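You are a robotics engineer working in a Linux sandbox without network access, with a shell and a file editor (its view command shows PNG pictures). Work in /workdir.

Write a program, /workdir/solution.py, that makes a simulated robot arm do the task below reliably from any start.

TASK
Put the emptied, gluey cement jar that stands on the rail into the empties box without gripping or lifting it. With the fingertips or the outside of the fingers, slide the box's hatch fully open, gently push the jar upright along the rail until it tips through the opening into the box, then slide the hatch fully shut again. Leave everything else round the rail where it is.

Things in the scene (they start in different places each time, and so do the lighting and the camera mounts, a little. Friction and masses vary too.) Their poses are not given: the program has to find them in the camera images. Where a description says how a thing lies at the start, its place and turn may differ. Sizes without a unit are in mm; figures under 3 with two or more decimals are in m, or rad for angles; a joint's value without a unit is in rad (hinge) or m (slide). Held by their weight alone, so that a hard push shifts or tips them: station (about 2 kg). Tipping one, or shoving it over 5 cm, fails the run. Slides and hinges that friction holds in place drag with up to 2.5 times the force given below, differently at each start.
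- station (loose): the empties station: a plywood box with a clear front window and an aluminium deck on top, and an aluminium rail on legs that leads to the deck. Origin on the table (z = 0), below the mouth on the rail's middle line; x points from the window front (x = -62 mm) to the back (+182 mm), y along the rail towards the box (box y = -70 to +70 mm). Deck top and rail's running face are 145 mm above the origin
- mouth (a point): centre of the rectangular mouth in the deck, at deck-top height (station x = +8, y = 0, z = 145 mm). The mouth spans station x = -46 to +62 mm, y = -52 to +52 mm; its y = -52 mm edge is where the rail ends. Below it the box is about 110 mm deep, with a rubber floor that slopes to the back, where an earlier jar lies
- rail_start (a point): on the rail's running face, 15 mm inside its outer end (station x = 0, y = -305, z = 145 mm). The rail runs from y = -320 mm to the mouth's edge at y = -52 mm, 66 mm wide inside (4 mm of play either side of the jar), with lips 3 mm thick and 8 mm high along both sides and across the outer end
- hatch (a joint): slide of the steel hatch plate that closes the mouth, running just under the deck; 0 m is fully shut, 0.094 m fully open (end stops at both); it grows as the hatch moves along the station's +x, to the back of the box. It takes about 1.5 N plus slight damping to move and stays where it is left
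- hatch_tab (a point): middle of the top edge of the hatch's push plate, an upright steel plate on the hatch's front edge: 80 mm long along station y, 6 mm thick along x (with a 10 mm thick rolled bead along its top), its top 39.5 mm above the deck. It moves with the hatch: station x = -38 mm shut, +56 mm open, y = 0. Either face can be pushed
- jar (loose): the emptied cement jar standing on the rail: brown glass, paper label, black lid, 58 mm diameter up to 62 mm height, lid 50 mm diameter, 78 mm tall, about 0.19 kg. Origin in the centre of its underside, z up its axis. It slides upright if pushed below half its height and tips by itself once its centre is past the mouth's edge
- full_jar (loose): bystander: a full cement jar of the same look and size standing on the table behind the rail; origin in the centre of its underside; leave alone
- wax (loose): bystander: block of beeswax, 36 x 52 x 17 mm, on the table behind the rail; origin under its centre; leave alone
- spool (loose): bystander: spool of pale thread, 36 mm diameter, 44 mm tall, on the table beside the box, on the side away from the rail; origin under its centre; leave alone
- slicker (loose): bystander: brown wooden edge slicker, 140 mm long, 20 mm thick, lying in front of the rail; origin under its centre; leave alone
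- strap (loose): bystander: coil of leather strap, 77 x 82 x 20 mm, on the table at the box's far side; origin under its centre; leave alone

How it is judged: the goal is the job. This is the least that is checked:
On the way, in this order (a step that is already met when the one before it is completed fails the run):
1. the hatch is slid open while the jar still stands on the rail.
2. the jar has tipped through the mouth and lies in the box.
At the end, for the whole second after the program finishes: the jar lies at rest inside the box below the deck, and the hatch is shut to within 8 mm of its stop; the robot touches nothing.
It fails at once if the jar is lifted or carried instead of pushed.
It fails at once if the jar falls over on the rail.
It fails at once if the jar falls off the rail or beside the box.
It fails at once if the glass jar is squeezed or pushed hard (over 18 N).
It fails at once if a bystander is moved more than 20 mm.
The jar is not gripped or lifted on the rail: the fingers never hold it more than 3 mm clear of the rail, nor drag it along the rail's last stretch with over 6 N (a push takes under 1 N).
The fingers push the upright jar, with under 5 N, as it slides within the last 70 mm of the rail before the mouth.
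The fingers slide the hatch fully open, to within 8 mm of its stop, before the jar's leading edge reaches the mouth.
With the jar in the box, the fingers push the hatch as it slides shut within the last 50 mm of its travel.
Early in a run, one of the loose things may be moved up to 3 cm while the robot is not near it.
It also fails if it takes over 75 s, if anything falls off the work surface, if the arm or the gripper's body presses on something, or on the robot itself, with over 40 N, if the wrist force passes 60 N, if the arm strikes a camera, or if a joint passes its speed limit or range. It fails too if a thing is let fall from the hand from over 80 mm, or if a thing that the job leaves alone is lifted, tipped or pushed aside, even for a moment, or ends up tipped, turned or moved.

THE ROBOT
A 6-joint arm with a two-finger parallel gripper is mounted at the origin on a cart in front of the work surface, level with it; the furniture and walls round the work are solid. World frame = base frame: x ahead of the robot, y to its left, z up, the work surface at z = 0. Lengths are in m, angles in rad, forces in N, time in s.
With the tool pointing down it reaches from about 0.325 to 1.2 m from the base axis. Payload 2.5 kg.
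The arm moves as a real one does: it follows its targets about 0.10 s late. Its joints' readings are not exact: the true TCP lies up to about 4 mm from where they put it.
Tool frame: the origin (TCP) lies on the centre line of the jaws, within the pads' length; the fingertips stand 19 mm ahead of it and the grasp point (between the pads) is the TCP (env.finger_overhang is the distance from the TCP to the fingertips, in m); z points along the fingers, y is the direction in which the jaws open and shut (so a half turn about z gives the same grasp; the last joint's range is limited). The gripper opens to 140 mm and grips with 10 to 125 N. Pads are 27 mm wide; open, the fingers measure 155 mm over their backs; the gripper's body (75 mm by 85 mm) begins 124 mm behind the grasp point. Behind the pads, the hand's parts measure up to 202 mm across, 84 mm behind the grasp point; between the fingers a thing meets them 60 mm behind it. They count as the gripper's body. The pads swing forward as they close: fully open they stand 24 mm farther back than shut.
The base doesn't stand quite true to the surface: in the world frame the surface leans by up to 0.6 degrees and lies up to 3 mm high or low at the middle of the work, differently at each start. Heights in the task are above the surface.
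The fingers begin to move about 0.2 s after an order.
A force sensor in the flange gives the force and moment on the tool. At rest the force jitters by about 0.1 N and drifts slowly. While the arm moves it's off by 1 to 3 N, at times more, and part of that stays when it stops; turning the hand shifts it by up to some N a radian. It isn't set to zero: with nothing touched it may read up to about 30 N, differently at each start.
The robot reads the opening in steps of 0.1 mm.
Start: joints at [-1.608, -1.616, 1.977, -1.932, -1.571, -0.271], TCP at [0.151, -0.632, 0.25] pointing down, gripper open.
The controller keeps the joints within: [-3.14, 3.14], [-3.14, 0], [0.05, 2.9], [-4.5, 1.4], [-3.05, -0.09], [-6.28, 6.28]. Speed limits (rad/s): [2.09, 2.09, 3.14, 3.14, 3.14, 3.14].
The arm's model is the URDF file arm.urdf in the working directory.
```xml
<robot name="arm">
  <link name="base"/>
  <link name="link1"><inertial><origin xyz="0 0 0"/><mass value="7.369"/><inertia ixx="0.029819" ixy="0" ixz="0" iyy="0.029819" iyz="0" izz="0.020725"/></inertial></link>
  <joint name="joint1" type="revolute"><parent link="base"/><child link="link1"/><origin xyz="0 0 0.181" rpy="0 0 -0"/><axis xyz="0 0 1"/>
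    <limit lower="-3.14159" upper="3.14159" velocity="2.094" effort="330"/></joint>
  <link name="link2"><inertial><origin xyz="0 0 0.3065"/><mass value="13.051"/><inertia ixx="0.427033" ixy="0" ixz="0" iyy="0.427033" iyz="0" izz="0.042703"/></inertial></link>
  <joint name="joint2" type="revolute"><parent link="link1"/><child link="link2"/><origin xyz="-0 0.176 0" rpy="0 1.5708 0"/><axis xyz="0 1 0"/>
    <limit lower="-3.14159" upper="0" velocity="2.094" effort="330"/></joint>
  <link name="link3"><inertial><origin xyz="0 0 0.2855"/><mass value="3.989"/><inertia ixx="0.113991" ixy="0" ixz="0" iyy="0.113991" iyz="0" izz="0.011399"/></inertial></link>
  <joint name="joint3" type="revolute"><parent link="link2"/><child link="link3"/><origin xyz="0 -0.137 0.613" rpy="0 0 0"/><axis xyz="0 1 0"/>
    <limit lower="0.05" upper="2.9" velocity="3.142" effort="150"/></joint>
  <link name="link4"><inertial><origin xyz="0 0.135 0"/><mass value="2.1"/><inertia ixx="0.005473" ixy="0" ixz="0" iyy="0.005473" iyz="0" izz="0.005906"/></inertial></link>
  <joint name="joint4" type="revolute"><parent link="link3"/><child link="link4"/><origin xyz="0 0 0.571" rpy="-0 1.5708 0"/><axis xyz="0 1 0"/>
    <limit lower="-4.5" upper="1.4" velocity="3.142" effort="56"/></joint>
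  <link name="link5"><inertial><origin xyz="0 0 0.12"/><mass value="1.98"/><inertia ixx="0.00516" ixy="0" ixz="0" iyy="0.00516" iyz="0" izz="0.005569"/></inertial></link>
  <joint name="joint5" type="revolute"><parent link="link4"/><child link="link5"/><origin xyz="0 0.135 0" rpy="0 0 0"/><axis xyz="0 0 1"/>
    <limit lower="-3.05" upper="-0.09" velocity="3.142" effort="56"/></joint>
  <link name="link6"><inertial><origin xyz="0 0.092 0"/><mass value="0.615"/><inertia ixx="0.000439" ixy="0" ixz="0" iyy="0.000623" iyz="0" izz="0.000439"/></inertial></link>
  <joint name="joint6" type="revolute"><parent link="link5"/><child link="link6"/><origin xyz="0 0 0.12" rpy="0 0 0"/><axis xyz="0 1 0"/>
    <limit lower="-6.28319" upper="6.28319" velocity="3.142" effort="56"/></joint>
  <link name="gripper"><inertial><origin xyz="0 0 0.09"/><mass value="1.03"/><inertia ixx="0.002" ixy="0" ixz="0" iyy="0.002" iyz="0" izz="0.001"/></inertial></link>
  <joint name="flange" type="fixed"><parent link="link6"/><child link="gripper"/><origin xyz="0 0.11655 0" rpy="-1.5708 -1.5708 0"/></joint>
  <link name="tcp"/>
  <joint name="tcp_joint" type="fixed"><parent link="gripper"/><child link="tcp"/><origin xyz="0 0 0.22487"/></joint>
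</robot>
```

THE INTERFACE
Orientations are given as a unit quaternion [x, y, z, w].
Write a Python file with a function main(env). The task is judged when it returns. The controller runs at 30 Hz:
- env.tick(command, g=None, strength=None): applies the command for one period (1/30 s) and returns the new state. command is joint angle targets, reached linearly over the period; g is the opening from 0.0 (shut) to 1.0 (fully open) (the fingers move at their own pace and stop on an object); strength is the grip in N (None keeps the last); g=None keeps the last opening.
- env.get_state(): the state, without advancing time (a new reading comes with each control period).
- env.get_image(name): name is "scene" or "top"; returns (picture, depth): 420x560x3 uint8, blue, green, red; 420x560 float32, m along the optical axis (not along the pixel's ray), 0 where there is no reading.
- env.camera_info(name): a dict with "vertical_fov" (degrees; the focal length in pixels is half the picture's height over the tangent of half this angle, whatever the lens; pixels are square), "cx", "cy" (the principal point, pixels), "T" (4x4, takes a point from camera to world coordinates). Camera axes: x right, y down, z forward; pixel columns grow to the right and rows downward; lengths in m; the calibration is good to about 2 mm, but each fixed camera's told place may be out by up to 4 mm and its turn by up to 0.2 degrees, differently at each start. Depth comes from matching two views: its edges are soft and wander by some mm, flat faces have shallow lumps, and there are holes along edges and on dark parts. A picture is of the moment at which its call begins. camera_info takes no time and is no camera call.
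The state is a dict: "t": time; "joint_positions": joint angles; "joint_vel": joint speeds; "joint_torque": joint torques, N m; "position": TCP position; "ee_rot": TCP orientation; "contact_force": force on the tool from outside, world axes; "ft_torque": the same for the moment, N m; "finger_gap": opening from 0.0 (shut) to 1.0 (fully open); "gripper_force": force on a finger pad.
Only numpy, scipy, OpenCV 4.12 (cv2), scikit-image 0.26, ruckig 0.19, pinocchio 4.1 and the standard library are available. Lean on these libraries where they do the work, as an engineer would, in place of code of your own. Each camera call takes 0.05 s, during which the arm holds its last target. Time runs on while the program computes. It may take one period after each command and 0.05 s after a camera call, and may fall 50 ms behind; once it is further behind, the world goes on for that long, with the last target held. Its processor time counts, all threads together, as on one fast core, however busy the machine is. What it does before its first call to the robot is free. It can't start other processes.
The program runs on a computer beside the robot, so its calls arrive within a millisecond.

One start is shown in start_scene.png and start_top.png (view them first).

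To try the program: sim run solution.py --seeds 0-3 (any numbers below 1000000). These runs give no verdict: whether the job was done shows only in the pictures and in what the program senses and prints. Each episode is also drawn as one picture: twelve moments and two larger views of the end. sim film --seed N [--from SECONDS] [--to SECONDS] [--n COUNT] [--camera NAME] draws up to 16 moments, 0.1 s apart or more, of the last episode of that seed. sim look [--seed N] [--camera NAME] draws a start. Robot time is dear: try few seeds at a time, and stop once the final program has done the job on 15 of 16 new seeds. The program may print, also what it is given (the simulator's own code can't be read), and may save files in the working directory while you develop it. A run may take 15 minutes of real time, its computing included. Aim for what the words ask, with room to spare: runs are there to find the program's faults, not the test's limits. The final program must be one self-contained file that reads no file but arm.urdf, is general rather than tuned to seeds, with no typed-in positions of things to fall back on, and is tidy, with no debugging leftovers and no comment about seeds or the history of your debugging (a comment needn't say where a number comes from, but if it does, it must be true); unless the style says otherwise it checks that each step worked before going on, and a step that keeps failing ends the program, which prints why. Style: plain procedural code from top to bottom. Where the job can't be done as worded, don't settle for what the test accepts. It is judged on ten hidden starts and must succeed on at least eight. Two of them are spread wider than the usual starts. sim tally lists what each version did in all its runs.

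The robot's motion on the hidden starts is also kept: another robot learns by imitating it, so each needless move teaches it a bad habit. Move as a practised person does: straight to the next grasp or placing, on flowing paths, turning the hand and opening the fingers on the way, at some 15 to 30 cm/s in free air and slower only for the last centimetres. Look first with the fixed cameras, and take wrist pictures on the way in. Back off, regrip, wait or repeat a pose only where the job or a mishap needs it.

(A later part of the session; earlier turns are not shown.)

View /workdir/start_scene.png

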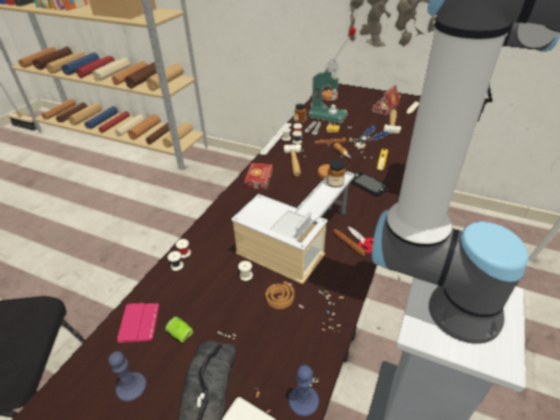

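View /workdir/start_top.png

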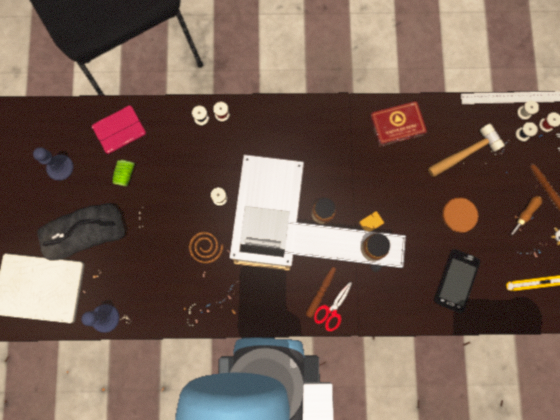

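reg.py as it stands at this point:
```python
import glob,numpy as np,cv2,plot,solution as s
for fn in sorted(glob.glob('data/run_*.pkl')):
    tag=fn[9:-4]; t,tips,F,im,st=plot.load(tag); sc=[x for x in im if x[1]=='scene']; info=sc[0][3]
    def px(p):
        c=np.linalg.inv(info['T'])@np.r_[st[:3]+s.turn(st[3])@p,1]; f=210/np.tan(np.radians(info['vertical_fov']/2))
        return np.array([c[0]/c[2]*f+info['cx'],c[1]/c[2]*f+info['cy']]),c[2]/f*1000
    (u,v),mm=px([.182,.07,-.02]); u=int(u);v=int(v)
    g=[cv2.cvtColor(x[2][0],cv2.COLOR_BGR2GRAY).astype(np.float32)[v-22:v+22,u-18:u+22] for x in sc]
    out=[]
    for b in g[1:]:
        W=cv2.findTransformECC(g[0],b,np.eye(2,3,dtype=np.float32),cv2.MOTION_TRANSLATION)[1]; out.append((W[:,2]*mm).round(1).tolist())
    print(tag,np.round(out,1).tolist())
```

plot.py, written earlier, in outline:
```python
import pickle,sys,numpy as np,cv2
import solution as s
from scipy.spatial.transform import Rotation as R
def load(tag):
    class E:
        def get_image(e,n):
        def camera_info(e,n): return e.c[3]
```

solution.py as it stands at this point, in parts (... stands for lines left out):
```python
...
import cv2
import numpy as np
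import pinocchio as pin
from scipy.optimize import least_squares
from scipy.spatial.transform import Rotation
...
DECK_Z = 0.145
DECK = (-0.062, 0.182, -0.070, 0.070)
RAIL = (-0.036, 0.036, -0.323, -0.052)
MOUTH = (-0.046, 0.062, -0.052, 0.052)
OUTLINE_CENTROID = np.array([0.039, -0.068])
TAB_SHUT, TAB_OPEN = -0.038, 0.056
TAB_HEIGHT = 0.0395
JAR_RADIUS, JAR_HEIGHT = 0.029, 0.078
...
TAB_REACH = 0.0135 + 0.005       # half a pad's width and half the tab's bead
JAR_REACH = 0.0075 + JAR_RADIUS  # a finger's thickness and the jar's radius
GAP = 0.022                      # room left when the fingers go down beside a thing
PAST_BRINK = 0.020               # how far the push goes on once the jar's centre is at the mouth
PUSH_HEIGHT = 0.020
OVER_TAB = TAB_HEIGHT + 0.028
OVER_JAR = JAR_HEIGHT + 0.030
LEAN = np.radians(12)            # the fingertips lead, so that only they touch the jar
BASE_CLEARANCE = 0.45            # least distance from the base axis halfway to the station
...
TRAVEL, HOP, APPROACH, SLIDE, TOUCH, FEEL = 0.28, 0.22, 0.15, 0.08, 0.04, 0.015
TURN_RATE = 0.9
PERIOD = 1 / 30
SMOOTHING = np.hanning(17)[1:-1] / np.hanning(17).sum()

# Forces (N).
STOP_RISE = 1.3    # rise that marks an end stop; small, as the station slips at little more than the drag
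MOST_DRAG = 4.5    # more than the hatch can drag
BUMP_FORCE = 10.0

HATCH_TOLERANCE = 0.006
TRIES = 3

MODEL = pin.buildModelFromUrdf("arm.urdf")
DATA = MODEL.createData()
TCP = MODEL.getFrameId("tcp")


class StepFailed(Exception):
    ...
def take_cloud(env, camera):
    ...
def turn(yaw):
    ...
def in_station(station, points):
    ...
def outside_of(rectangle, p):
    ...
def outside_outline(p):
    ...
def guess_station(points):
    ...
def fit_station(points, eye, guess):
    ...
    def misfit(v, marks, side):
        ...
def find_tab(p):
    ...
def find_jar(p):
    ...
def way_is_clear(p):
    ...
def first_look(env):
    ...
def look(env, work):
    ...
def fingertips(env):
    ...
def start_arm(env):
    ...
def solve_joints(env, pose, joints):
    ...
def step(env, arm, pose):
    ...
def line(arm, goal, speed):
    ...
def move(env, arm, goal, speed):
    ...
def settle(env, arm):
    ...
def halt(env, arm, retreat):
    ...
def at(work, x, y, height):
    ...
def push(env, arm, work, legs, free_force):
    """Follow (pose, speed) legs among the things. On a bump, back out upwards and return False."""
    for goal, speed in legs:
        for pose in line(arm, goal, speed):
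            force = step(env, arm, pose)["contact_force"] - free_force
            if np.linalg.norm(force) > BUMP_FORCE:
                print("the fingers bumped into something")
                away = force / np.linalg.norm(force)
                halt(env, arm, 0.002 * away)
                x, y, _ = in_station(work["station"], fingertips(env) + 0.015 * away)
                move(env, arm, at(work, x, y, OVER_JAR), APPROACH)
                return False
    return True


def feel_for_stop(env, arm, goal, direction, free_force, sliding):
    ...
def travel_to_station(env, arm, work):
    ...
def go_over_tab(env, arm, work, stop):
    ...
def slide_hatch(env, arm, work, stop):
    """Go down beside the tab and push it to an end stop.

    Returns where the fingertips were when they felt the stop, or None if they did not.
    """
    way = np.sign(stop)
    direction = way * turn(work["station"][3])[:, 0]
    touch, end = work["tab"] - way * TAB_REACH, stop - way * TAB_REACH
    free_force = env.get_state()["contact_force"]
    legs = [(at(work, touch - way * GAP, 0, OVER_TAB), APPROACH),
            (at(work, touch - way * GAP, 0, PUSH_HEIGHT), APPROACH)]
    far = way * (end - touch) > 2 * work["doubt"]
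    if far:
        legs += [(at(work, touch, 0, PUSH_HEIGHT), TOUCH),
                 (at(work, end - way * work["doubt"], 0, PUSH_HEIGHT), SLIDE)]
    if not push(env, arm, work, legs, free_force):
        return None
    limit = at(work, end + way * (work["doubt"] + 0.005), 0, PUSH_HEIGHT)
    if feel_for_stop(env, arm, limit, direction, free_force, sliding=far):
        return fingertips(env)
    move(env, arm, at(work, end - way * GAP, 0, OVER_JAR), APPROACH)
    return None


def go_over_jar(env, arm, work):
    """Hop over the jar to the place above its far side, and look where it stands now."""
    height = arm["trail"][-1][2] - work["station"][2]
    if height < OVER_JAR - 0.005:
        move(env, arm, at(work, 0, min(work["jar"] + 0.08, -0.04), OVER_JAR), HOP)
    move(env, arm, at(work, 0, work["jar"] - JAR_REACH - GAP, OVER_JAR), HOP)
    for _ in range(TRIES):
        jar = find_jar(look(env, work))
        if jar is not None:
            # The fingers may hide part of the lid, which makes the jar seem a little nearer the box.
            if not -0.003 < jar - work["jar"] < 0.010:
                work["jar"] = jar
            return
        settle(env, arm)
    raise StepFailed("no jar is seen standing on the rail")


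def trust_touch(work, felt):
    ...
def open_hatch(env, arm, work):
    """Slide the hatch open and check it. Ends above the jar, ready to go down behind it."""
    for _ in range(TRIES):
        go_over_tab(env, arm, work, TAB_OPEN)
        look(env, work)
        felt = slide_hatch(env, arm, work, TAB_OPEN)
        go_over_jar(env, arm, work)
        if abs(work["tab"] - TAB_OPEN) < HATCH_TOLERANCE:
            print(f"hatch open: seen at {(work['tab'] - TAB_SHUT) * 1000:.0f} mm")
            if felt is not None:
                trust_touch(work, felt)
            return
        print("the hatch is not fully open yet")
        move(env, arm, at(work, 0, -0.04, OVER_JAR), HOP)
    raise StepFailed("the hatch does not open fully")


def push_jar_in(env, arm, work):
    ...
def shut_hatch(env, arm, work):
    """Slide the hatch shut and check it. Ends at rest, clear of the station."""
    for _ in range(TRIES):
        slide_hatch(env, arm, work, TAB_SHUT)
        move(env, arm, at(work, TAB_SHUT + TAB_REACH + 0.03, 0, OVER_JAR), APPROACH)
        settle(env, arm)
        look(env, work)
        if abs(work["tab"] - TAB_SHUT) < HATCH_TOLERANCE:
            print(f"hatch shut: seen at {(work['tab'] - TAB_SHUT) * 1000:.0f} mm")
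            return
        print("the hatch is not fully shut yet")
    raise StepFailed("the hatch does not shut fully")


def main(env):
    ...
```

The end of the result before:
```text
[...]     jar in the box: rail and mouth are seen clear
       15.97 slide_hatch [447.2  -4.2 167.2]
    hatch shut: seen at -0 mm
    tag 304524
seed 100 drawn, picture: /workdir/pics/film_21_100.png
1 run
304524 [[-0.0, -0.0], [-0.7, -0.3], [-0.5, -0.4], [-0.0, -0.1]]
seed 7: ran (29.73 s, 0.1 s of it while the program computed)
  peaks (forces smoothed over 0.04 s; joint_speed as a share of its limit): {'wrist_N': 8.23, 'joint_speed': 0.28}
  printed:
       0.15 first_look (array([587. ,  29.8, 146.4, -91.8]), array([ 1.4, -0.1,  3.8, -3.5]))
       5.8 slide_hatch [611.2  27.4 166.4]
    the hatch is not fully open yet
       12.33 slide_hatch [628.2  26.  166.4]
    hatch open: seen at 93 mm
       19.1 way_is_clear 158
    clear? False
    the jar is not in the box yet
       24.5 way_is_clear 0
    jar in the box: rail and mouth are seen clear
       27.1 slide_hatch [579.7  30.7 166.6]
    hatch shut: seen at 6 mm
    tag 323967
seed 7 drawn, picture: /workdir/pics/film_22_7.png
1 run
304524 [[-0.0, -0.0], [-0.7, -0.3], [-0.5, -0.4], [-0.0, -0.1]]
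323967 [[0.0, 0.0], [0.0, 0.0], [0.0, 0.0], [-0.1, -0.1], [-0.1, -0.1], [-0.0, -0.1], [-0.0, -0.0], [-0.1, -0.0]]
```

```bash
cd /workdir; python3 - <<'E'
s=open('solution.py').read()
s=s.replace("HATCH_TOLERANCE = 0.006\n","# How far short of a stop the tab may be seen; the cameras place it a little towards the front.\nOPEN_TOLERANCE, SHUT_TOLERANCE = 0.006, 0.004\n")
s=s.replace('abs(work["tab"] - TAB_OPEN) < HATCH_TOLERANCE','work["tab"] > TAB_OPEN - OPEN_TOLERANCE').replace('abs(work["tab"] - TAB_SHUT) < HATCH_TOLERANCE','work["tab"] < TAB_SHUT + SHUT_TOLERANCE')
open('solution.py','w').write(s)
E
sim run solution.py --seeds 200-207 | grep -v printed
```

```text
seed 200: ran (19.08 s, 0.05 s of it while the program computed)
  peaks (forces smoothed over 0.04 s; joint_speed as a share of its limit): {'wrist_N': 8.67, 'joint_speed': 0.3}
    hatch open: seen at 91 mm
    jar in the box: rail and mouth are seen clear
    hatch shut: seen at -2 mm
seed 201: ran (18.62 s, 0.06 s of it while the program computed)
  peaks (forces smoothed over 0.04 s; joint_speed as a share of its limit): {'wrist_N': 8.97, 'joint_speed': 0.28}
    hatch open: seen at 92 mm
    jar in the box: rail and mouth are seen clear
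    hatch shut: seen at -4 mm
seed 202: ran (19.0 s, 0.07 s of it while the program computed)
  peaks (forces smoothed over 0.04 s; joint_speed as a share of its limit): {'wrist_N': 7.15, 'joint_speed': 0.35}
    hatch open: seen at 93 mm
    jar in the box: rail and mouth are seen clear
    hatch shut: seen at -1 mm
seed 203: ran (18.12 s, 0.06 s of it while the program computed)
  peaks (forces smoothed over 0.04 s; joint_speed as a share of its limit): {'wrist_N': 7.41, 'joint_speed': 0.27}
    hatch open: seen at 93 mm
    jar in the box: rail and mouth are seen clear
    hatch shut: seen at -0 mm
seed 204: ran (19.03 s)
  peaks (forces smoothed over 0.04 s; joint_speed as a share of its limit): {'wrist_N': 5.59, 'joint_speed': 0.29}
    hatch open: seen at 92 mm
    jar in the box: rail and mouth are seen clear
    hatch shut: seen at -0 mm
seed 205: ran (19.43 s)
  peaks (forces smoothed over 0.04 s; joint_speed as a share of its limit): {'wrist_N': 6.62, 'joint_speed': 0.27}
    hatch open: seen at 95 mm
    jar in the box: rail and mouth are seen clear
    hatch shut: seen at -2 mm
seed 206: ran (19.17 s)
  peaks (forces smoothed over 0.04 s; joint_speed as a share of its limit): {'wrist_N': 9.31, 'joint_speed': 0.27}
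    hatch open: seen at 92 mm
    jar in the box: rail and mouth are seen clear
    hatch shut: seen at 0 mm
seed 207: ran (19.46 s, 0.06 s of it while the program computed)
  peaks (forces smoothed over 0.04 s; joint_speed as a share of its limit): {'wrist_N': 5.94, 'joint_speed': 0.29}
    hatch open: seen at 93 mm
    jar in the box: rail and mouth are seen clear
    hatch shut: seen at -3 mm
seed 200 drawn, picture: /workdir/pics/film_30_200.png
seed 201 drawn, picture: /workdir/pics/film_30_201.png
seed 202 drawn, picture: /workdir/pics/film_30_202.png
seed 203 drawn, picture: /workdir/pics/film_30_203.png
seed 204 drawn, picture: /workdir/pics/film_30_204.png
seed 205 drawn, picture: /workdir/pics/film_30_205.png
seed 206 drawn, picture: /workdir/pics/film_30_206.png
seed 207 drawn, picture: /workdir/pics/film_30_207.png
8 run
```

```bash
cd /workdir; sim run solution.py --seeds 208-215 | grep -v -e printed -e drawn; python3 -c "
import cv2,numpy as np,glob
a=[cv2.imread(glob.glob(f'pics/film_*_{s}.png')[0]) for s in range(200,216)]
a=[cv2.resize(x[770:1050,720:1040],None,fx=1.45,fy=1.45,interpolation=cv2.INTER_CUBIC) for x in a]
cv2.imwrite('pics/v.png',np.vstack([np.hstack(a[i:i+4]) for i in range(0,16,4)]))"; sim tally solution.py
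```

View /workdir/pics/v.png

```text
seed 208: ran (18.69 s, 0.06 s of it while the program computed)
  peaks (forces smoothed over 0.04 s; joint_speed as a share of its limit): {'wrist_N': 7.59, 'joint_speed': 0.29}
    hatch open: seen at 92 mm
    jar in the box: rail and mouth are seen clear
    hatch shut: seen at -2 mm
seed 209: ran (18.77 s, 0.07 s of it while the program computed)
  peaks (forces smoothed over 0.04 s; joint_speed as a share of its limit): {'wrist_N': 7.16, 'joint_speed': 0.29}
    hatch open: seen at 94 mm
    jar in the box: rail and mouth are seen clear
    hatch shut: seen at 0 mm
seed 210: ran (18.69 s, 0.06 s of it while the program computed)
  peaks (forces smoothed over 0.04 s; joint_speed as a share of its limit): {'wrist_N': 6.02, 'joint_speed': 0.28}
    hatch open: seen at 93 mm
    jar in the box: rail and mouth are seen clear
    hatch shut: seen at -1 mm
seed 211: ran (18.33 s, 0.07 s of it while the program computed)
  peaks (forces smoothed over 0.04 s; joint_speed as a share of its limit): {'wrist_N': 5.71, 'joint_speed': 0.29}
    hatch open: seen at 93 mm
    jar in the box: rail and mouth are seen clear
    hatch shut: seen at -1 mm
seed 212: ran (19.42 s, 0.06 s of it while the program computed)
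  peaks (forces smoothed over 0.04 s; joint_speed as a share of its limit): {'wrist_N': 7.59, 'joint_speed': 0.29}
    hatch open: seen at 94 mm
    jar in the box: rail and mouth are seen clear
    hatch shut: seen at -1 mm
seed 213: ran (18.72 s, 0.06 s of it while the program computed)
  peaks (forces smoothed over 0.04 s; joint_speed as a share of its limit): {'wrist_N': 8.78, 'joint_speed': 0.31}
    hatch open: seen at 92 mm
    jar in the box: rail and mouth are seen clear
    hatch shut: seen at -4 mm
seed 214: ran (23.1 s)
  peaks (forces smoothed over 0.04 s; joint_speed as a share of its limit): {'wrist_N': 11.75, 'joint_speed': 0.29}
    the fingers bumped into something
    the hatch is not fully open yet
    hatch open: seen at 92 mm
    jar in the box: rail and mouth are seen clear
    hatch shut: seen at -1 mm
seed 215: ran (19.62 s, 0.06 s of it while the program computed)
  peaks (forces smoothed over 0.04 s; joint_speed as a share of its limit): {'wrist_N': 6.42, 'joint_speed': 0.32}
    hatch open: seen at 94 mm
    jar in the box: rail and mouth are seen clear
    hatch shut: seen at -2 mm
8 run
version 1, cap.py: 4 runs, on seeds 0-3; peak wrist force 0 N, highest fall 0 mm, largest shift of a thing to be left alone 0 mm
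version 2, dev.py: 1 runs, on seeds 0; peak wrist force 6 N, highest fall 47 mm, largest shift of a thing to be left alone 0 mm
version 3, dev.py: 6 runs, on seeds 1-4,100; peak wrist force 10 N, highest fall 56 mm, largest shift of a thing to be left alone 0 mm
version 4, faultA.py: 1 runs, on seeds 5; peak wrist force 7 N, highest fall 47 mm, largest shift of a thing to be left alone 0 mm
version 5, faultB.py: 1 runs, on seeds 6; peak wrist force 8 N, highest fall 50 mm, largest shift of a thing to be left alone 0 mm
version 6, solution.py: 8 runs, on seeds 100-107; peak wrist force 8 N, highest fall 58 mm, largest shift of a thing to be left alone 0 mm
version 7, faultB.py: 1 runs, on seeds 7; peak wrist force 8 N, highest fall 52 mm, largest shift of a thing to be left alone 0 mm
version 8, solution.py as it stands: 16 runs, on seeds 200-215; peak wrist force 12 N, highest fall 56 mm, largest shift of a thing to be left alone 0 mm
```

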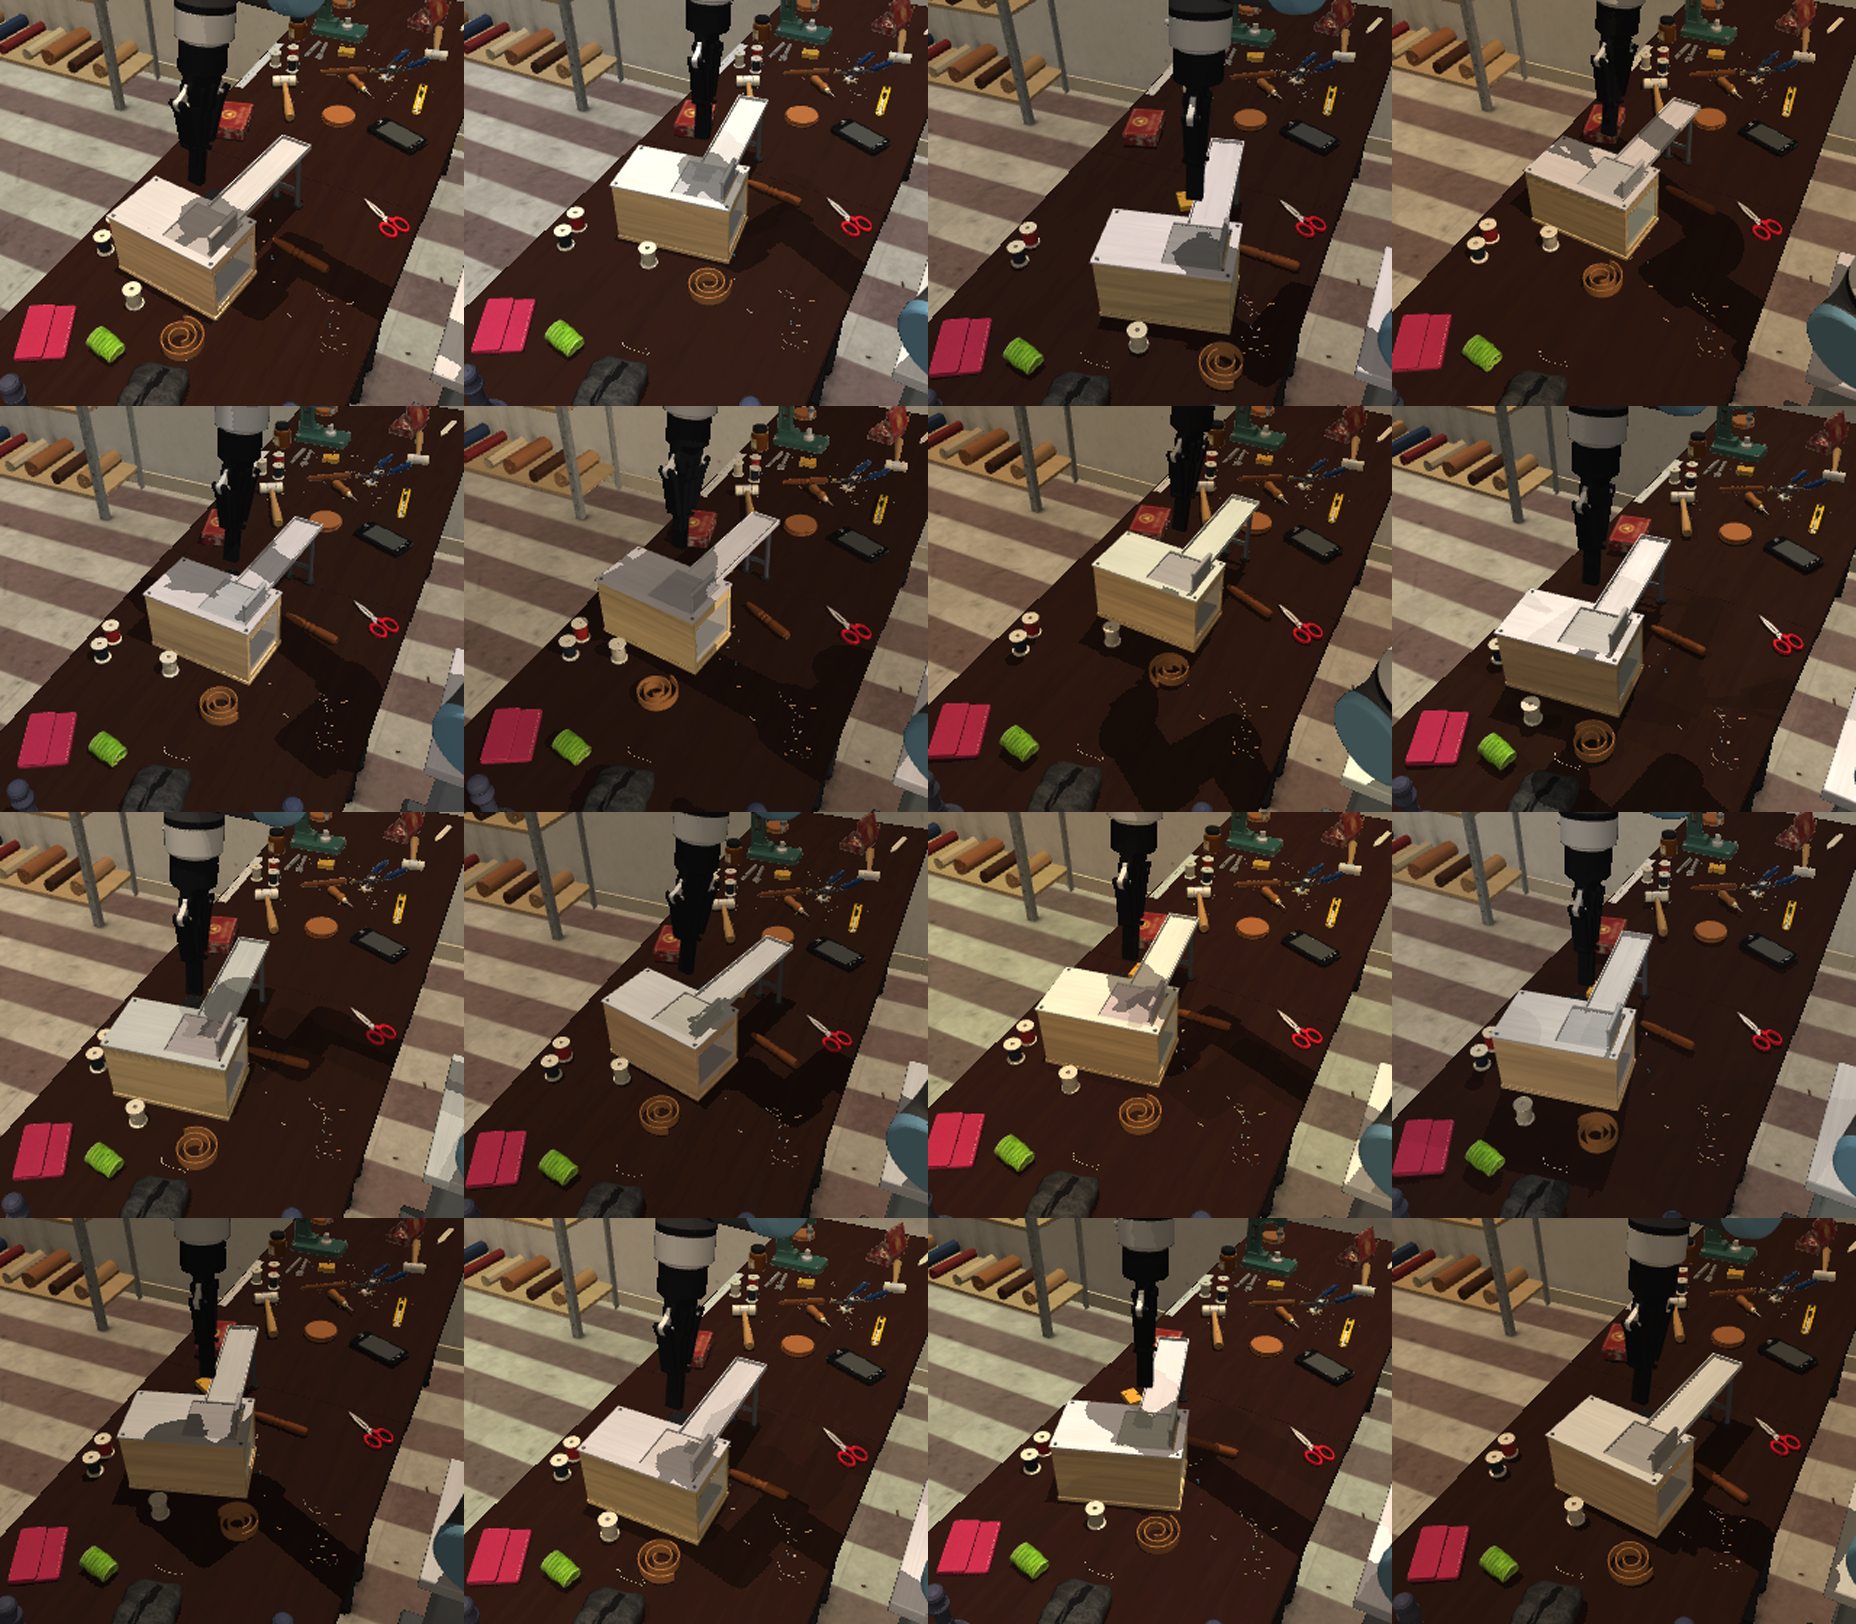

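```bash
cd /workdir; mv data/run_* old/; sim run dev.py --seeds 214 | sed 's/np.float64//g'; tag=$(ls data | grep run_ | sed 's/run_//;s/.pkl//'); python3 reg.py; python3 - <<E
import plot,numpy as np
t,tips,F,im,st=plot.load("$tag")
for i in np.nonzero((t>3.3)&(t<5.2))[0]: print(round(t[i],2),(tips[i]*1000).round(1),F[i].round(1))
E
```

```text
seed 214: ran (18.38 s, 0.05 s of it while the program computed)
  peaks (forces smoothed over 0.04 s; joint_speed as a share of its limit): {'wrist_N': 10.79, 'joint_speed': 0.29}
  printed:
       0.15 find_tab ((-33.9), 143)
       0.15 find_jar -184.4
       0.15 first_look (array([583.5,  83. , 146.1, 357.7]), array([-0.6, -2.1,  1.3, -2.9]))
       3.43 find_tab ((-33.2), 70)
       6.7 slide_hatch [621.   96.9 166.2]
       8.05 find_tab ((53.4), 69)
       8.05 find_jar -187.1
    hatch open: seen at 91 mm
       12.87 find_tab ((54.4), 69)
       12.87 way_is_clear 0
    jar in the box: rail and mouth are seen clear
       15.8 slide_hatch [566.9  76.7 166.1]
       17.08 find_tab ((-39.7), 59)
    hatch shut: seen at -2 mm
    tag 306426
seed 214 drawn, picture: /workdir/pics/film_39_214.png
1 run
306426 [[-0.0, 0.0], [-0.1, 0.0], [0.1, -0.1], [0.2, -0.0]]
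3.32 [-76.5 -32.8 113.9] [ 1.9 -4.3 -0.2]
3.35 [-75.6 -29.6 110.5] [ 1.7 -4.4  0.5]
3.38 [-75.  -26.7 106.8] [ 2.  -5.8 -0.3]
3.47 [-74.6 -20.7  98.7] [ 0.6 -5.3 -0.5]
3.5 [-74.5 -19.1  96.3] [ 0.3 -6.4  0.3]
3.53 [-74.4 -17.3  93.6] [ 0.9 -6.5  0.1]
3.57 [-74.2 -15.2  90.4] [ 0.8 -5.5 -0.1]
3.6 [-74.2 -13.   86.9] [ 1.4 -5.5  0.6]
3.63 [-74.2 -10.7  83.2] [ 0.6 -5.4 -0.1]
3.67 [-74.2  -8.5  79.5] [ 1.2 -4.8  0.2]
3.7 [-74.1  -6.6  75.7] [ 1.  -4.9  0.2]
3.73 [-74.1  -4.8  71.9] [ 0.8 -5.1 -0.1]
3.77 [-74.   -3.4  68.1] [ 1.4 -5.9  0.3]
3.8 [-73.9  -2.3  64.2] [ 1.3 -5.6  0.2]
3.83 [-73.9  -1.5  60.1] [ 1.1 -5.7 -0.3]
3.87 [-73.8  -0.9  56. ] [ 1.1 -5.6  0. ]
3.9 [-73.7  -0.6  51.8] [ 0.8 -5.6 -0.6]
3.93 [-73.7  -0.3  47.5] [ 0.8 -5.3  0.2]
3.97 [-73.6  -0.2  43.2] [ 1.6 -5.5 -0.1]
4.0 [-73.5  -0.1  39. ] [ 0.5 -5.8  0.1]
4.03 [-73.3  -0.   35.1] [ 1.  -5.5  0. ]
4.07 [-72.9  -0.   31.6] [ 0.7 -5.2 -0.4]
4.1 [-72.5   0.1  28.5] [ 0.9 -4.9 -0.8]
4.13 [-72.    0.1  25.9] [ 0.7 -5.  -0.8]
4.17 [-71.3   0.1  23.9] [ 0.5 -5.5 -1. ]
4.2 [-70.4   0.1  22.4] [ 0.5 -5.3 -0.5]
4.23 [-69.4   0.1  21.4] [ 0.4 -5.2 -0.4]
4.27 [-68.3   0.1  20.8] [ 0.7 -5.1 -0.5]
4.3 [-67.    0.1  20.4] [ 0.6 -5.2 -0.4]
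4.33 [-65.8   0.1  20.2] [ 0.3 -5.4 -0.4]
4.37 [-64.5   0.   20.1] [ 0.5 -5.5 -0.4]
4.4 [-63.2   0.   20.1] [ 0.6 -5.9 -0.9]
4.43 [-61.9   0.   20.1] [ 0.7 -5.9 -1.1]
4.47 [-60.6   0.   20. ] [ 0.4 -5.7 -1. ]
4.5 [-59.3   0.   20. ] [ 0.4 -5.6 -1.3]
4.53 [-57.9  -0.   20. ] [ 1.  -5.2 -0.8]
4.57 [-56.5  -0.   20. ] [ 0.9 -5.5 -0.9]
4.6 [-54.9   0.   20. ] [ 0.5 -5.4 -0.5]
4.63 [-53.3   0.   20. ] [ 0.7 -5.6 -0.2]
4.67 [-51.5  -0.   20. ] [ 0.4 -5.9 -0.4]
4.7 [-49.6   0.   20. ] [ 0.4 -5.5 -0.5]
4.73 [-47.6   0.   20. ] [-2.4 -5.7  0.2]
4.77 [-45.5   0.   20. ] [-3.2 -5.8  1.2]
4.8 [-43.2  -0.   20. ] [-2.8 -5.7  1.6]
4.83 [-40.7  -0.   20. ] [-2.5 -5.7  1.8]
4.87 [-38.2  -0.   20. ] [-2.3 -5.5  1.1]
4.9 [-35.7  -0.   20. ] [-2.5 -5.6  0.9]
4.93 [-33.1  -0.   20. ] [-2.3 -5.8  0.9]
4.97 [-30.5  -0.   20. ] [-2.1 -5.9  0.9]
5.0 [-27.8  -0.   20. ] [-1.8 -5.4  1.3]
5.03 [-25.2  -0.   20. ] [-2.3 -5.3  1.1]
5.07 [-22.6  -0.   20. ] [-2.7 -5.   1.7]
5.1 [-20.  -0.  20.] [-2.7 -6.   2.1]
5.13 [-17.3  -0.   20. ] [-2.4 -5.8  1.8]
5.17 [-14.7  -0.   20. ] [-3.  -6.2  1.7]
```

```bash
cd /workdir; python3 plot.py 306426; sim film --seed 214 --n 2 >/dev/null
```

View /workdir/pics/v.png

View /workdir/pics/film_38_214.png

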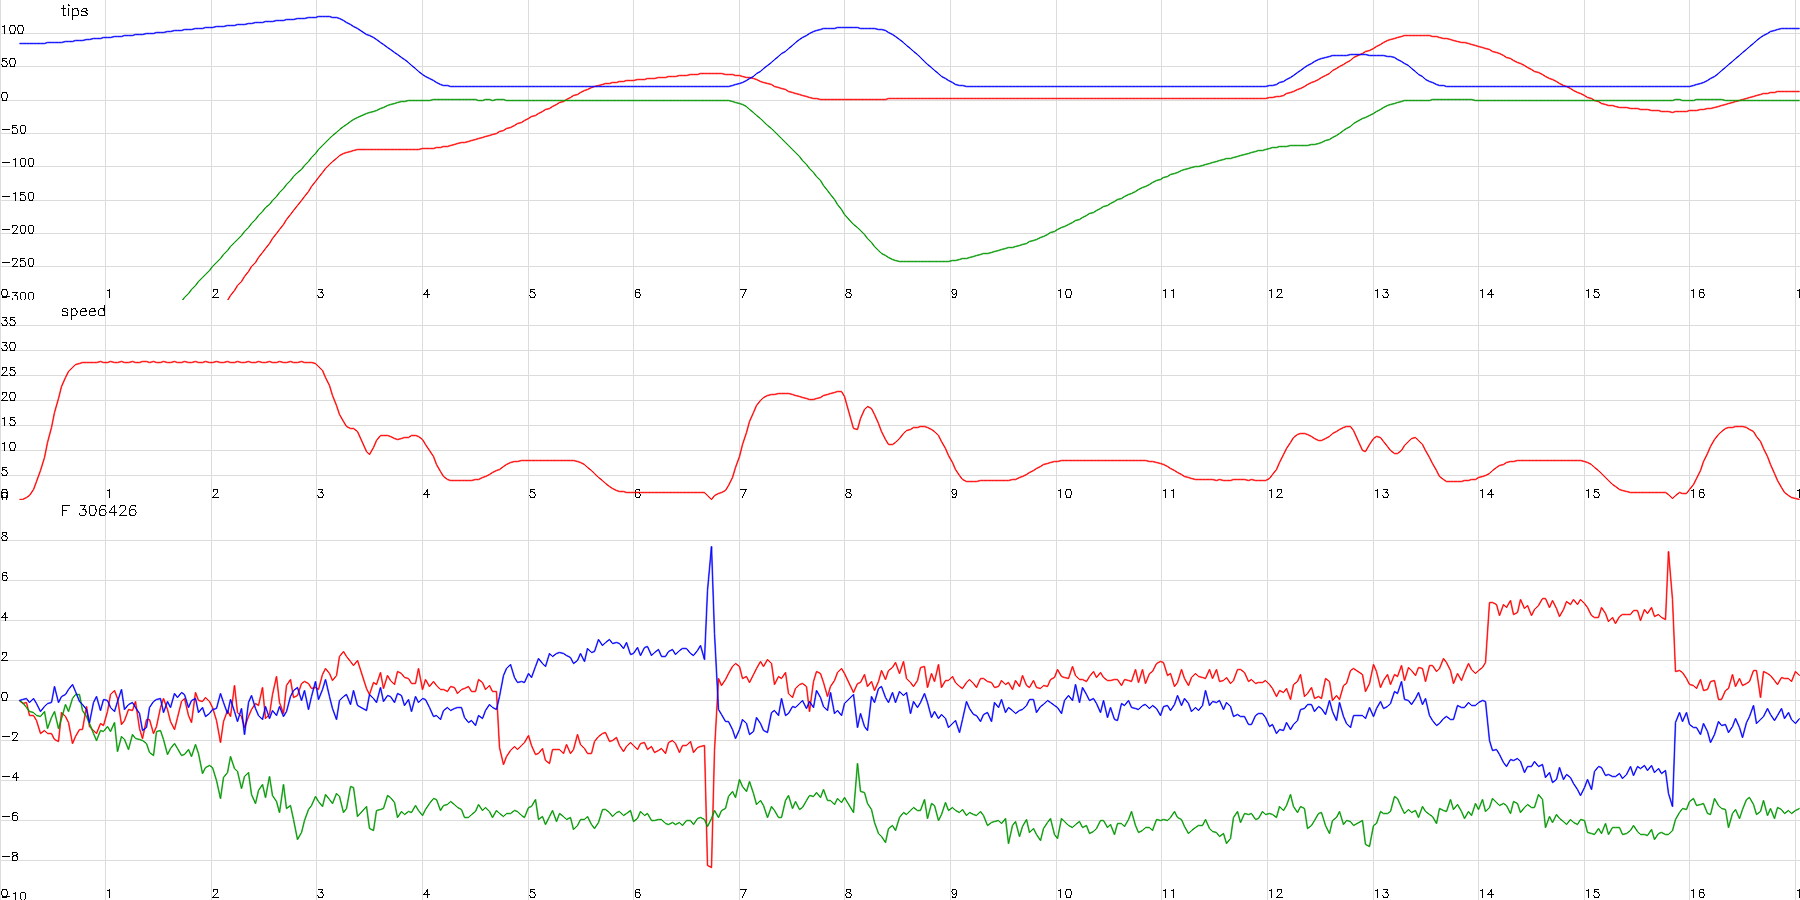

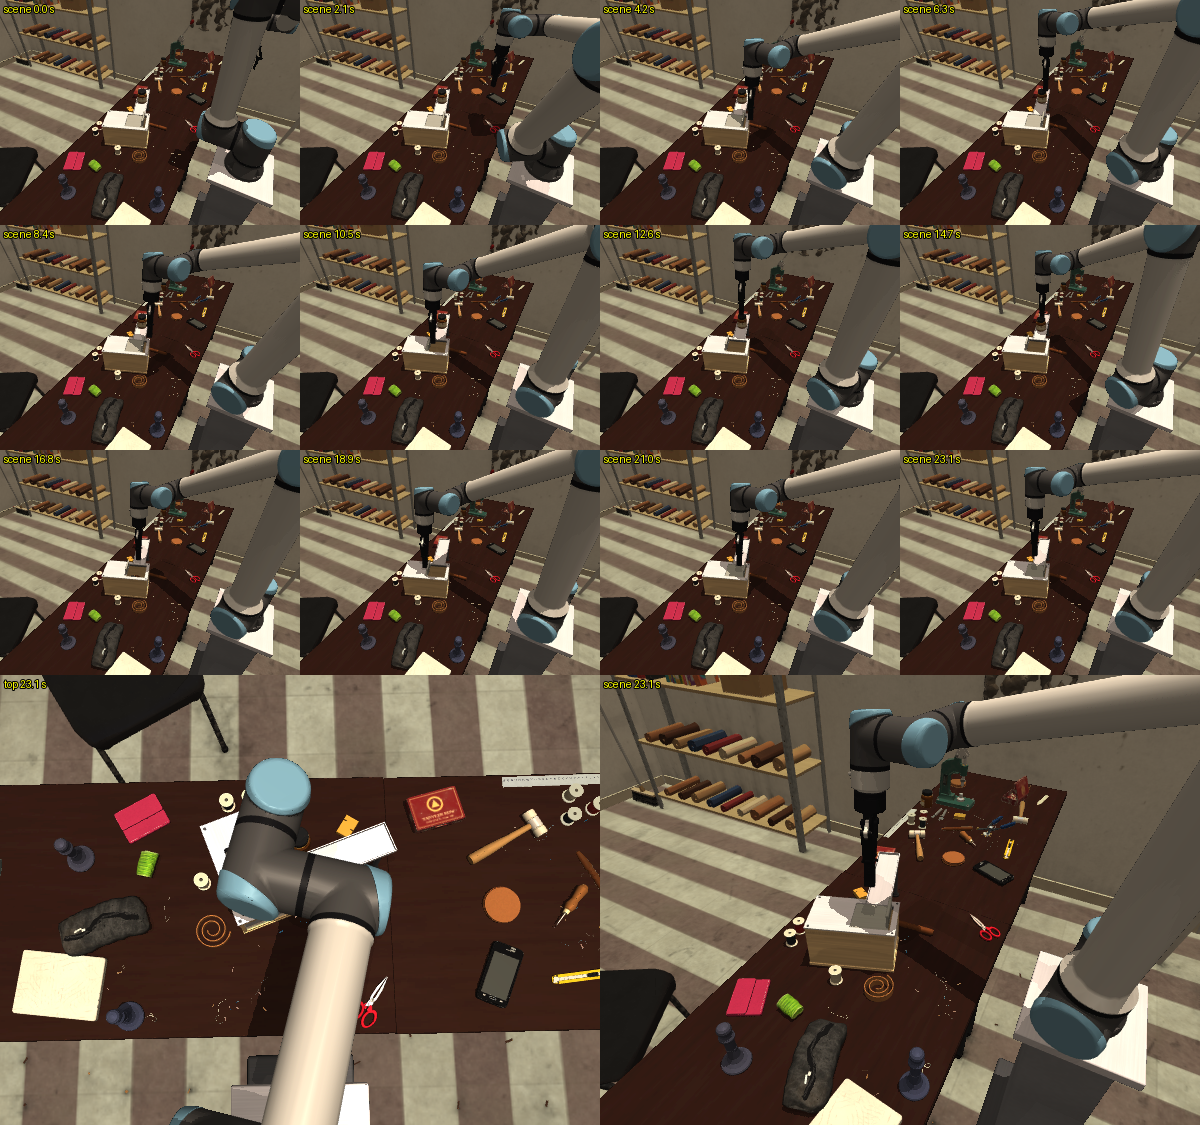

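```bash
cd /workdir; python3 - <<'E'
s=open('solution.py').read()
def rep(a,b):
    global s
    assert s.count(a)==1,a
    s=s.replace(a,b)
rep('''On a bump, back out upwards and return False."""
    for goal''','''On a bump, back out upwards and return False.

    The force is averaged over two periods, so that the tap of a first touch does not count as a bump.
    """
    reading = free_force
    for goal''')
rep('''            force = step(env, arm, pose)["contact_force"] - free_force
''','''            previous, reading = reading, step(env, arm, pose)["contact_force"]
            force = (previous + reading) / 2 - free_force
''')
rep('legs += [(at(work, touch, 0, PUSH_HEIGHT), TOUCH),','legs += [(at(work, touch + way * 0.008, 0, PUSH_HEIGHT), TOUCH),')
rep('far = way * (end - touch) > 2 * work["doubt"]','far = way * (end - touch) > 0.03')
rep('''        go_over_jar(env, arm, work)
        if work["tab"] > TAB_OPEN - OPEN_TOLERANCE:
''','''        if felt is None:
            look(env, work)
            if work["tab"] < TAB_OPEN - OPEN_TOLERANCE:
                print("the hatch has not reached its stop")
                continue
        go_over_jar(env, arm, work)
        if work["tab"] > TAB_OPEN - OPEN_TOLERANCE:
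''')
open('solution.py','w').write(s)
E
cat > faultC.py <<'E'
# a bump is declared at the first touch of the tab
import sys; sys.path.insert(0,'/workdir')
import solution as s
pp=s.push; n=[0]
def push(*a):
    n[0]+=1; s.BUMP_FORCE=2.6 if n[0]==1 else 10.0
    return pp(*a)
s.push=push
main=s.main
E
sim run faultC.py --seeds 214 | grep -v drawn; sim run solution.py --seeds 300-307 | grep -v -e printed -e drawn
```

```text
seed 214: ran (19.2 s)
  peaks (forces smoothed over 0.04 s; joint_speed as a share of its limit): {'wrist_N': 11.82, 'joint_speed': 0.29}
  printed:
    the fingers bumped into something
    the hatch has not reached its stop
    hatch open: seen at 93 mm
    jar in the box: rail and mouth are seen clear
    hatch shut: seen at -0 mm
1 run
seed 300: ran (18.22 s, 0.06 s of it while the program computed)
  peaks (forces smoothed over 0.04 s; joint_speed as a share of its limit): {'wrist_N': 7.9, 'joint_speed': 0.26}
    hatch open: seen at 92 mm
    jar in the box: rail and mouth are seen clear
    hatch shut: seen at -3 mm
seed 301: ran (18.62 s, 0.05 s of it while the program computed)
  peaks (forces smoothed over 0.04 s; joint_speed as a share of its limit): {'wrist_N': 6.12, 'joint_speed': 0.32}
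    hatch open: seen at 93 mm
    jar in the box: rail and mouth are seen clear
    hatch shut: seen at -1 mm
seed 302: ran (19.47 s, 0.07 s of it while the program computed)
  peaks (forces smoothed over 0.04 s; joint_speed as a share of its limit): {'wrist_N': 7.67, 'joint_speed': 0.36}
    hatch open: seen at 90 mm
    jar in the box: rail and mouth are seen clear
    hatch shut: seen at -2 mm
seed 303: ran (19.49 s, 0.06 s of it while the program computed)
  peaks (forces smoothed over 0.04 s; joint_speed as a share of its limit): {'wrist_N': 6.32, 'joint_speed': 0.31}
    hatch open: seen at 92 mm
    jar in the box: rail and mouth are seen clear
    hatch shut: seen at -1 mm
seed 304: ran (18.63 s)
  peaks (forces smoothed over 0.04 s; joint_speed as a share of its limit): {'wrist_N': 6.01, 'joint_speed': 0.28}
    hatch open: seen at 92 mm
    jar in the box: rail and mouth are seen clear
    hatch shut: seen at -1 mm
seed 305: ran (18.93 s)
  peaks (forces smoothed over 0.04 s; joint_speed as a share of its limit): {'wrist_N': 5.91, 'joint_speed': 0.35}
    hatch open: seen at 93 mm
    jar in the box: rail and mouth are seen clear
    hatch shut: seen at -2 mm
seed 306: ran (18.56 s, 0.06 s of it while the program computed)
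  peaks (forces smoothed over 0.04 s; joint_speed as a share of its limit): {'wrist_N': 5.74, 'joint_speed': 0.3}
    hatch open: seen at 94 mm
    jar in the box: rail and mouth are seen clear
    hatch shut: seen at -1 mm
seed 307: ran (19.47 s, 0.07 s of it while the program computed)
  peaks (forces smoothed over 0.04 s; joint_speed as a share of its limit): {'wrist_N': 5.86, 'joint_speed': 0.33}
    hatch open: seen at 95 mm
    jar in the box: rail and mouth are seen clear
    hatch shut: seen at 2 mm
8 run
```

```bash
cd /workdir; sim run solution.py --seeds 308-315 | grep -v -e printed -e drawn; python3 -c "
import cv2,numpy as np,glob
a=[cv2.imread(glob.glob(f'pics/film_*_{s}.png')[0]) for s in range(300,316)]
a=[cv2.resize(x[770:1050,720:1040],None,fx=1.3,fy=1.3,interpolation=cv2.INTER_CUBIC) for x in a]
cv2.imwrite('pics/v.png',np.vstack([np.hstack(a[i:i+4]) for i in range(0,16,4)]))"; sim tally solution.py | tail -3
mkdir -p dev; mv cap.py dev.py fault?.py marg.py noise.py perc.py plot.py reg.py viz.py zoom.py data old dev/; rm -rf __pycache__; ls
```

View /workdir/pics/v.png

```text
seed 308: ran (19.83 s, 0.07 s of it while the program computed)
  peaks (forces smoothed over 0.04 s; joint_speed as a share of its limit): {'wrist_N': 8.17, 'joint_speed': 0.34}
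    hatch open: seen at 91 mm
    jar in the box: rail and mouth are seen clear
    hatch shut: seen at -1 mm
seed 309: ran (19.17 s, 0.1 s of it while the program computed)
  peaks (forces smoothed over 0.04 s; joint_speed as a share of its limit): {'wrist_N': 6.53, 'joint_speed': 0.29}
    hatch open: seen at 93 mm
    jar in the box: rail and mouth are seen clear
    hatch shut: seen at 0 mm
seed 310: ran (19.53 s, 0.07 s of it while the program computed)
  peaks (forces smoothed over 0.04 s; joint_speed as a share of its limit): {'wrist_N': 6.88, 'joint_speed': 0.34}
    hatch open: seen at 93 mm
    jar in the box: rail and mouth are seen clear
    hatch shut: seen at -1 mm
seed 311: ran (18.22 s, 0.06 s of it while the program computed)
  peaks (forces smoothed over 0.04 s; joint_speed as a share of its limit): {'wrist_N': 6.29, 'joint_speed': 0.28}
    hatch open: seen at 94 mm
    jar in the box: rail and mouth are seen clear
    hatch shut: seen at -0 mm
seed 312: ran (19.33 s)
  peaks (forces smoothed over 0.04 s; joint_speed as a share of its limit): {'wrist_N': 5.68, 'joint_speed': 0.26}
    hatch open: seen at 93 mm
    jar in the box: rail and mouth are seen clear
    hatch shut: seen at -0 mm
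seed 313: ran (19.1 s)
  peaks (forces smoothed over 0.04 s; joint_speed as a share of its limit): {'wrist_N': 7.51, 'joint_speed': 0.29}
    hatch open: seen at 92 mm
    jar in the box: rail and mouth are seen clear
    hatch shut: seen at -3 mm
seed 314: ran (19.55 s, 0.05 s of it while the program computed)
  peaks (forces smoothed over 0.04 s; joint_speed as a share of its limit): {'wrist_N': 7.57, 'joint_speed': 0.29}
    hatch open: seen at 93 mm
    jar in the box: rail and mouth are seen clear
    hatch shut: seen at -1 mm
seed 315: ran (18.89 s, 0.06 s of it while the program computed)
  peaks (forces smoothed over 0.04 s; joint_speed as a share of its limit): {'wrist_N': 5.56, 'joint_speed': 0.34}
    hatch open: seen at 94 mm
    jar in the box: rail and mouth are seen clear
    hatch shut: seen at -1 mm
8 run
version 8, solution.py: 16 runs, on seeds 200-215; peak wrist force 12 N, highest fall 56 mm, largest shift of a thing to be left alone 0 mm
version 9, faultC.py: 1 runs, on seeds 214; peak wrist force 12 N, highest fall 46 mm, largest shift of a thing to be left alone 0 mm
version 10, solution.py as it stands: 16 runs, on seeds 300-315; peak wrist force 8 N, highest fall 60 mm, largest shift of a thing to be left alone 0 mm
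arm.urdf
dev
pics
solution.py
start_scene.png
start_top.png
```

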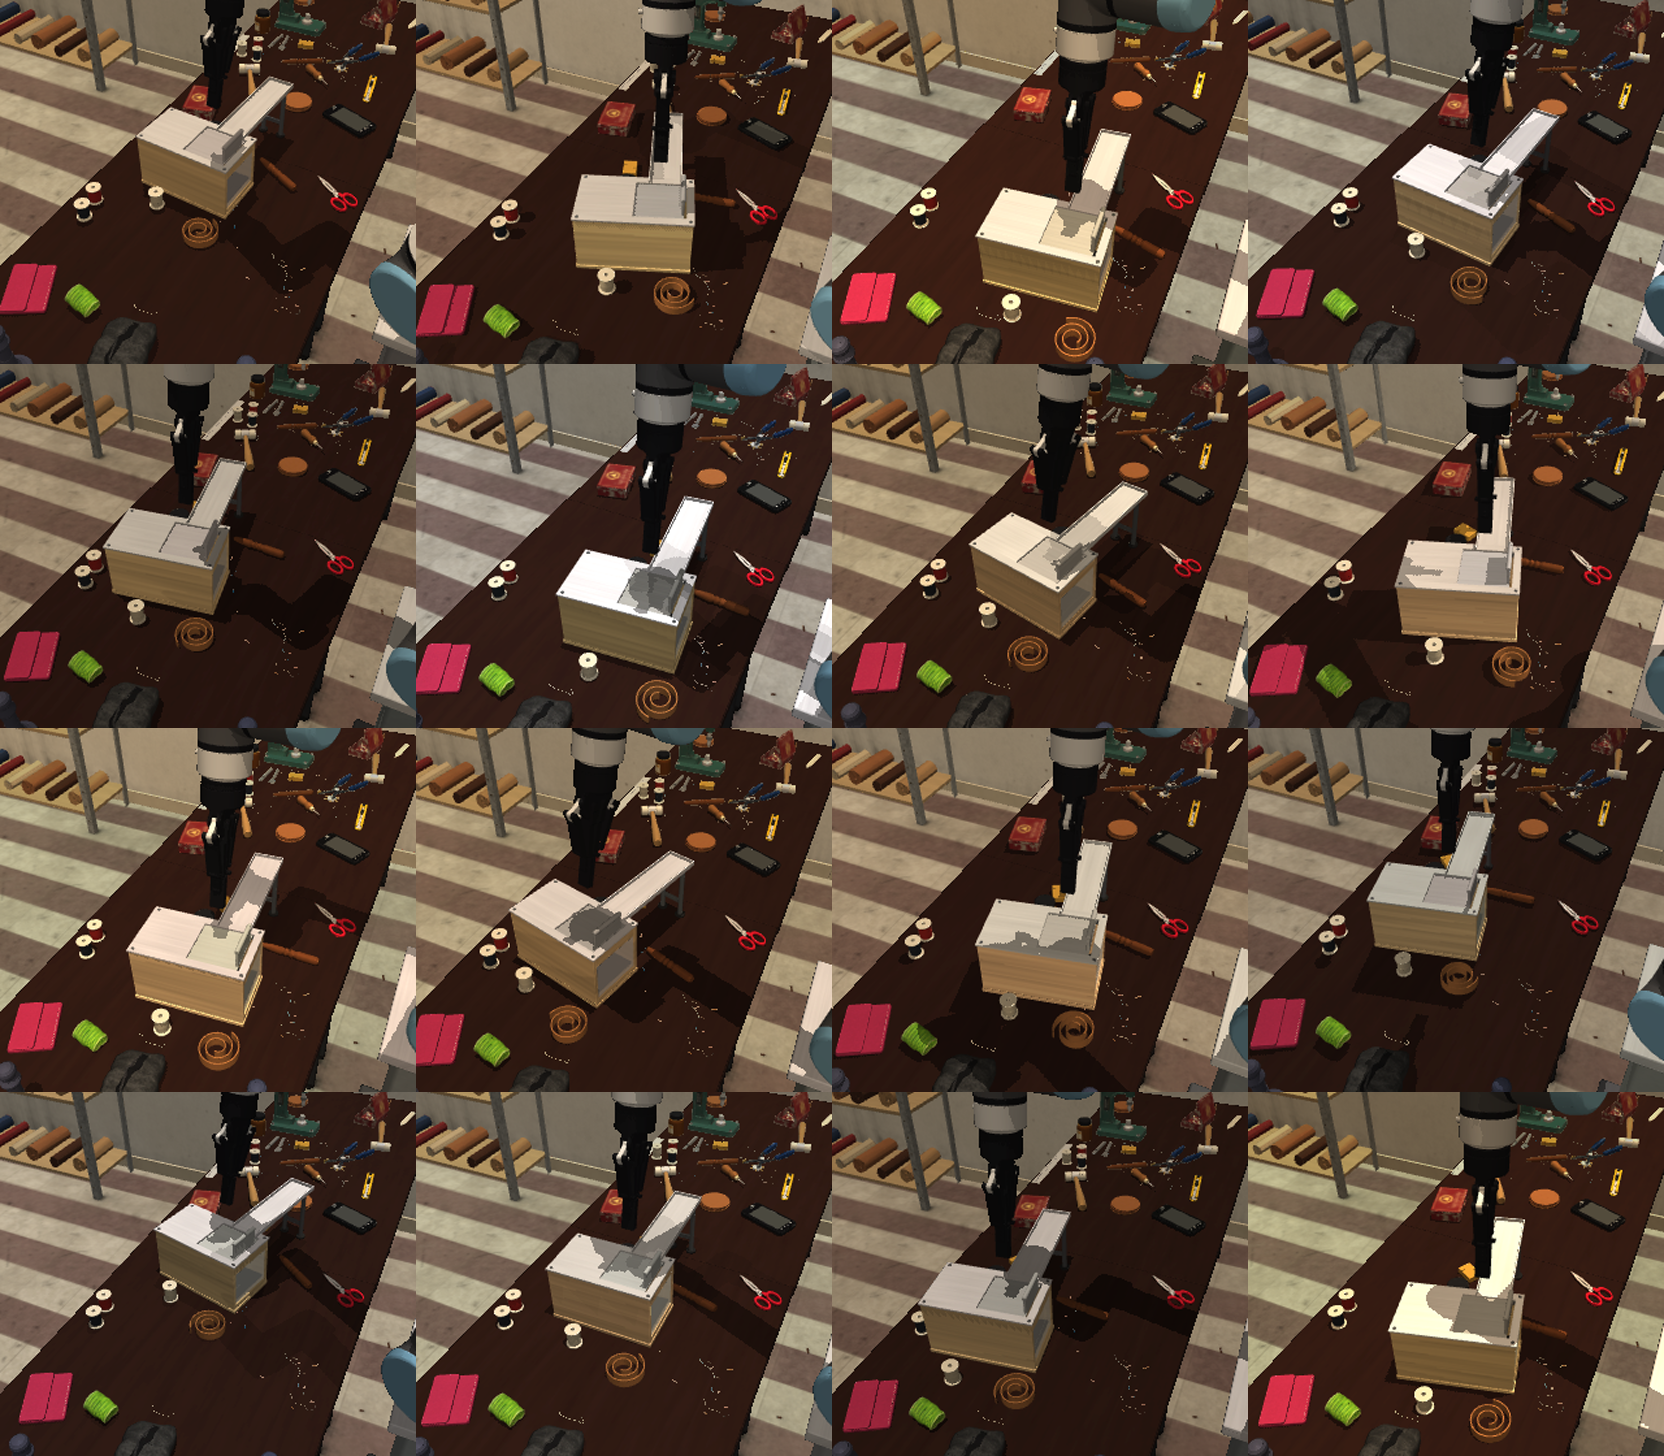

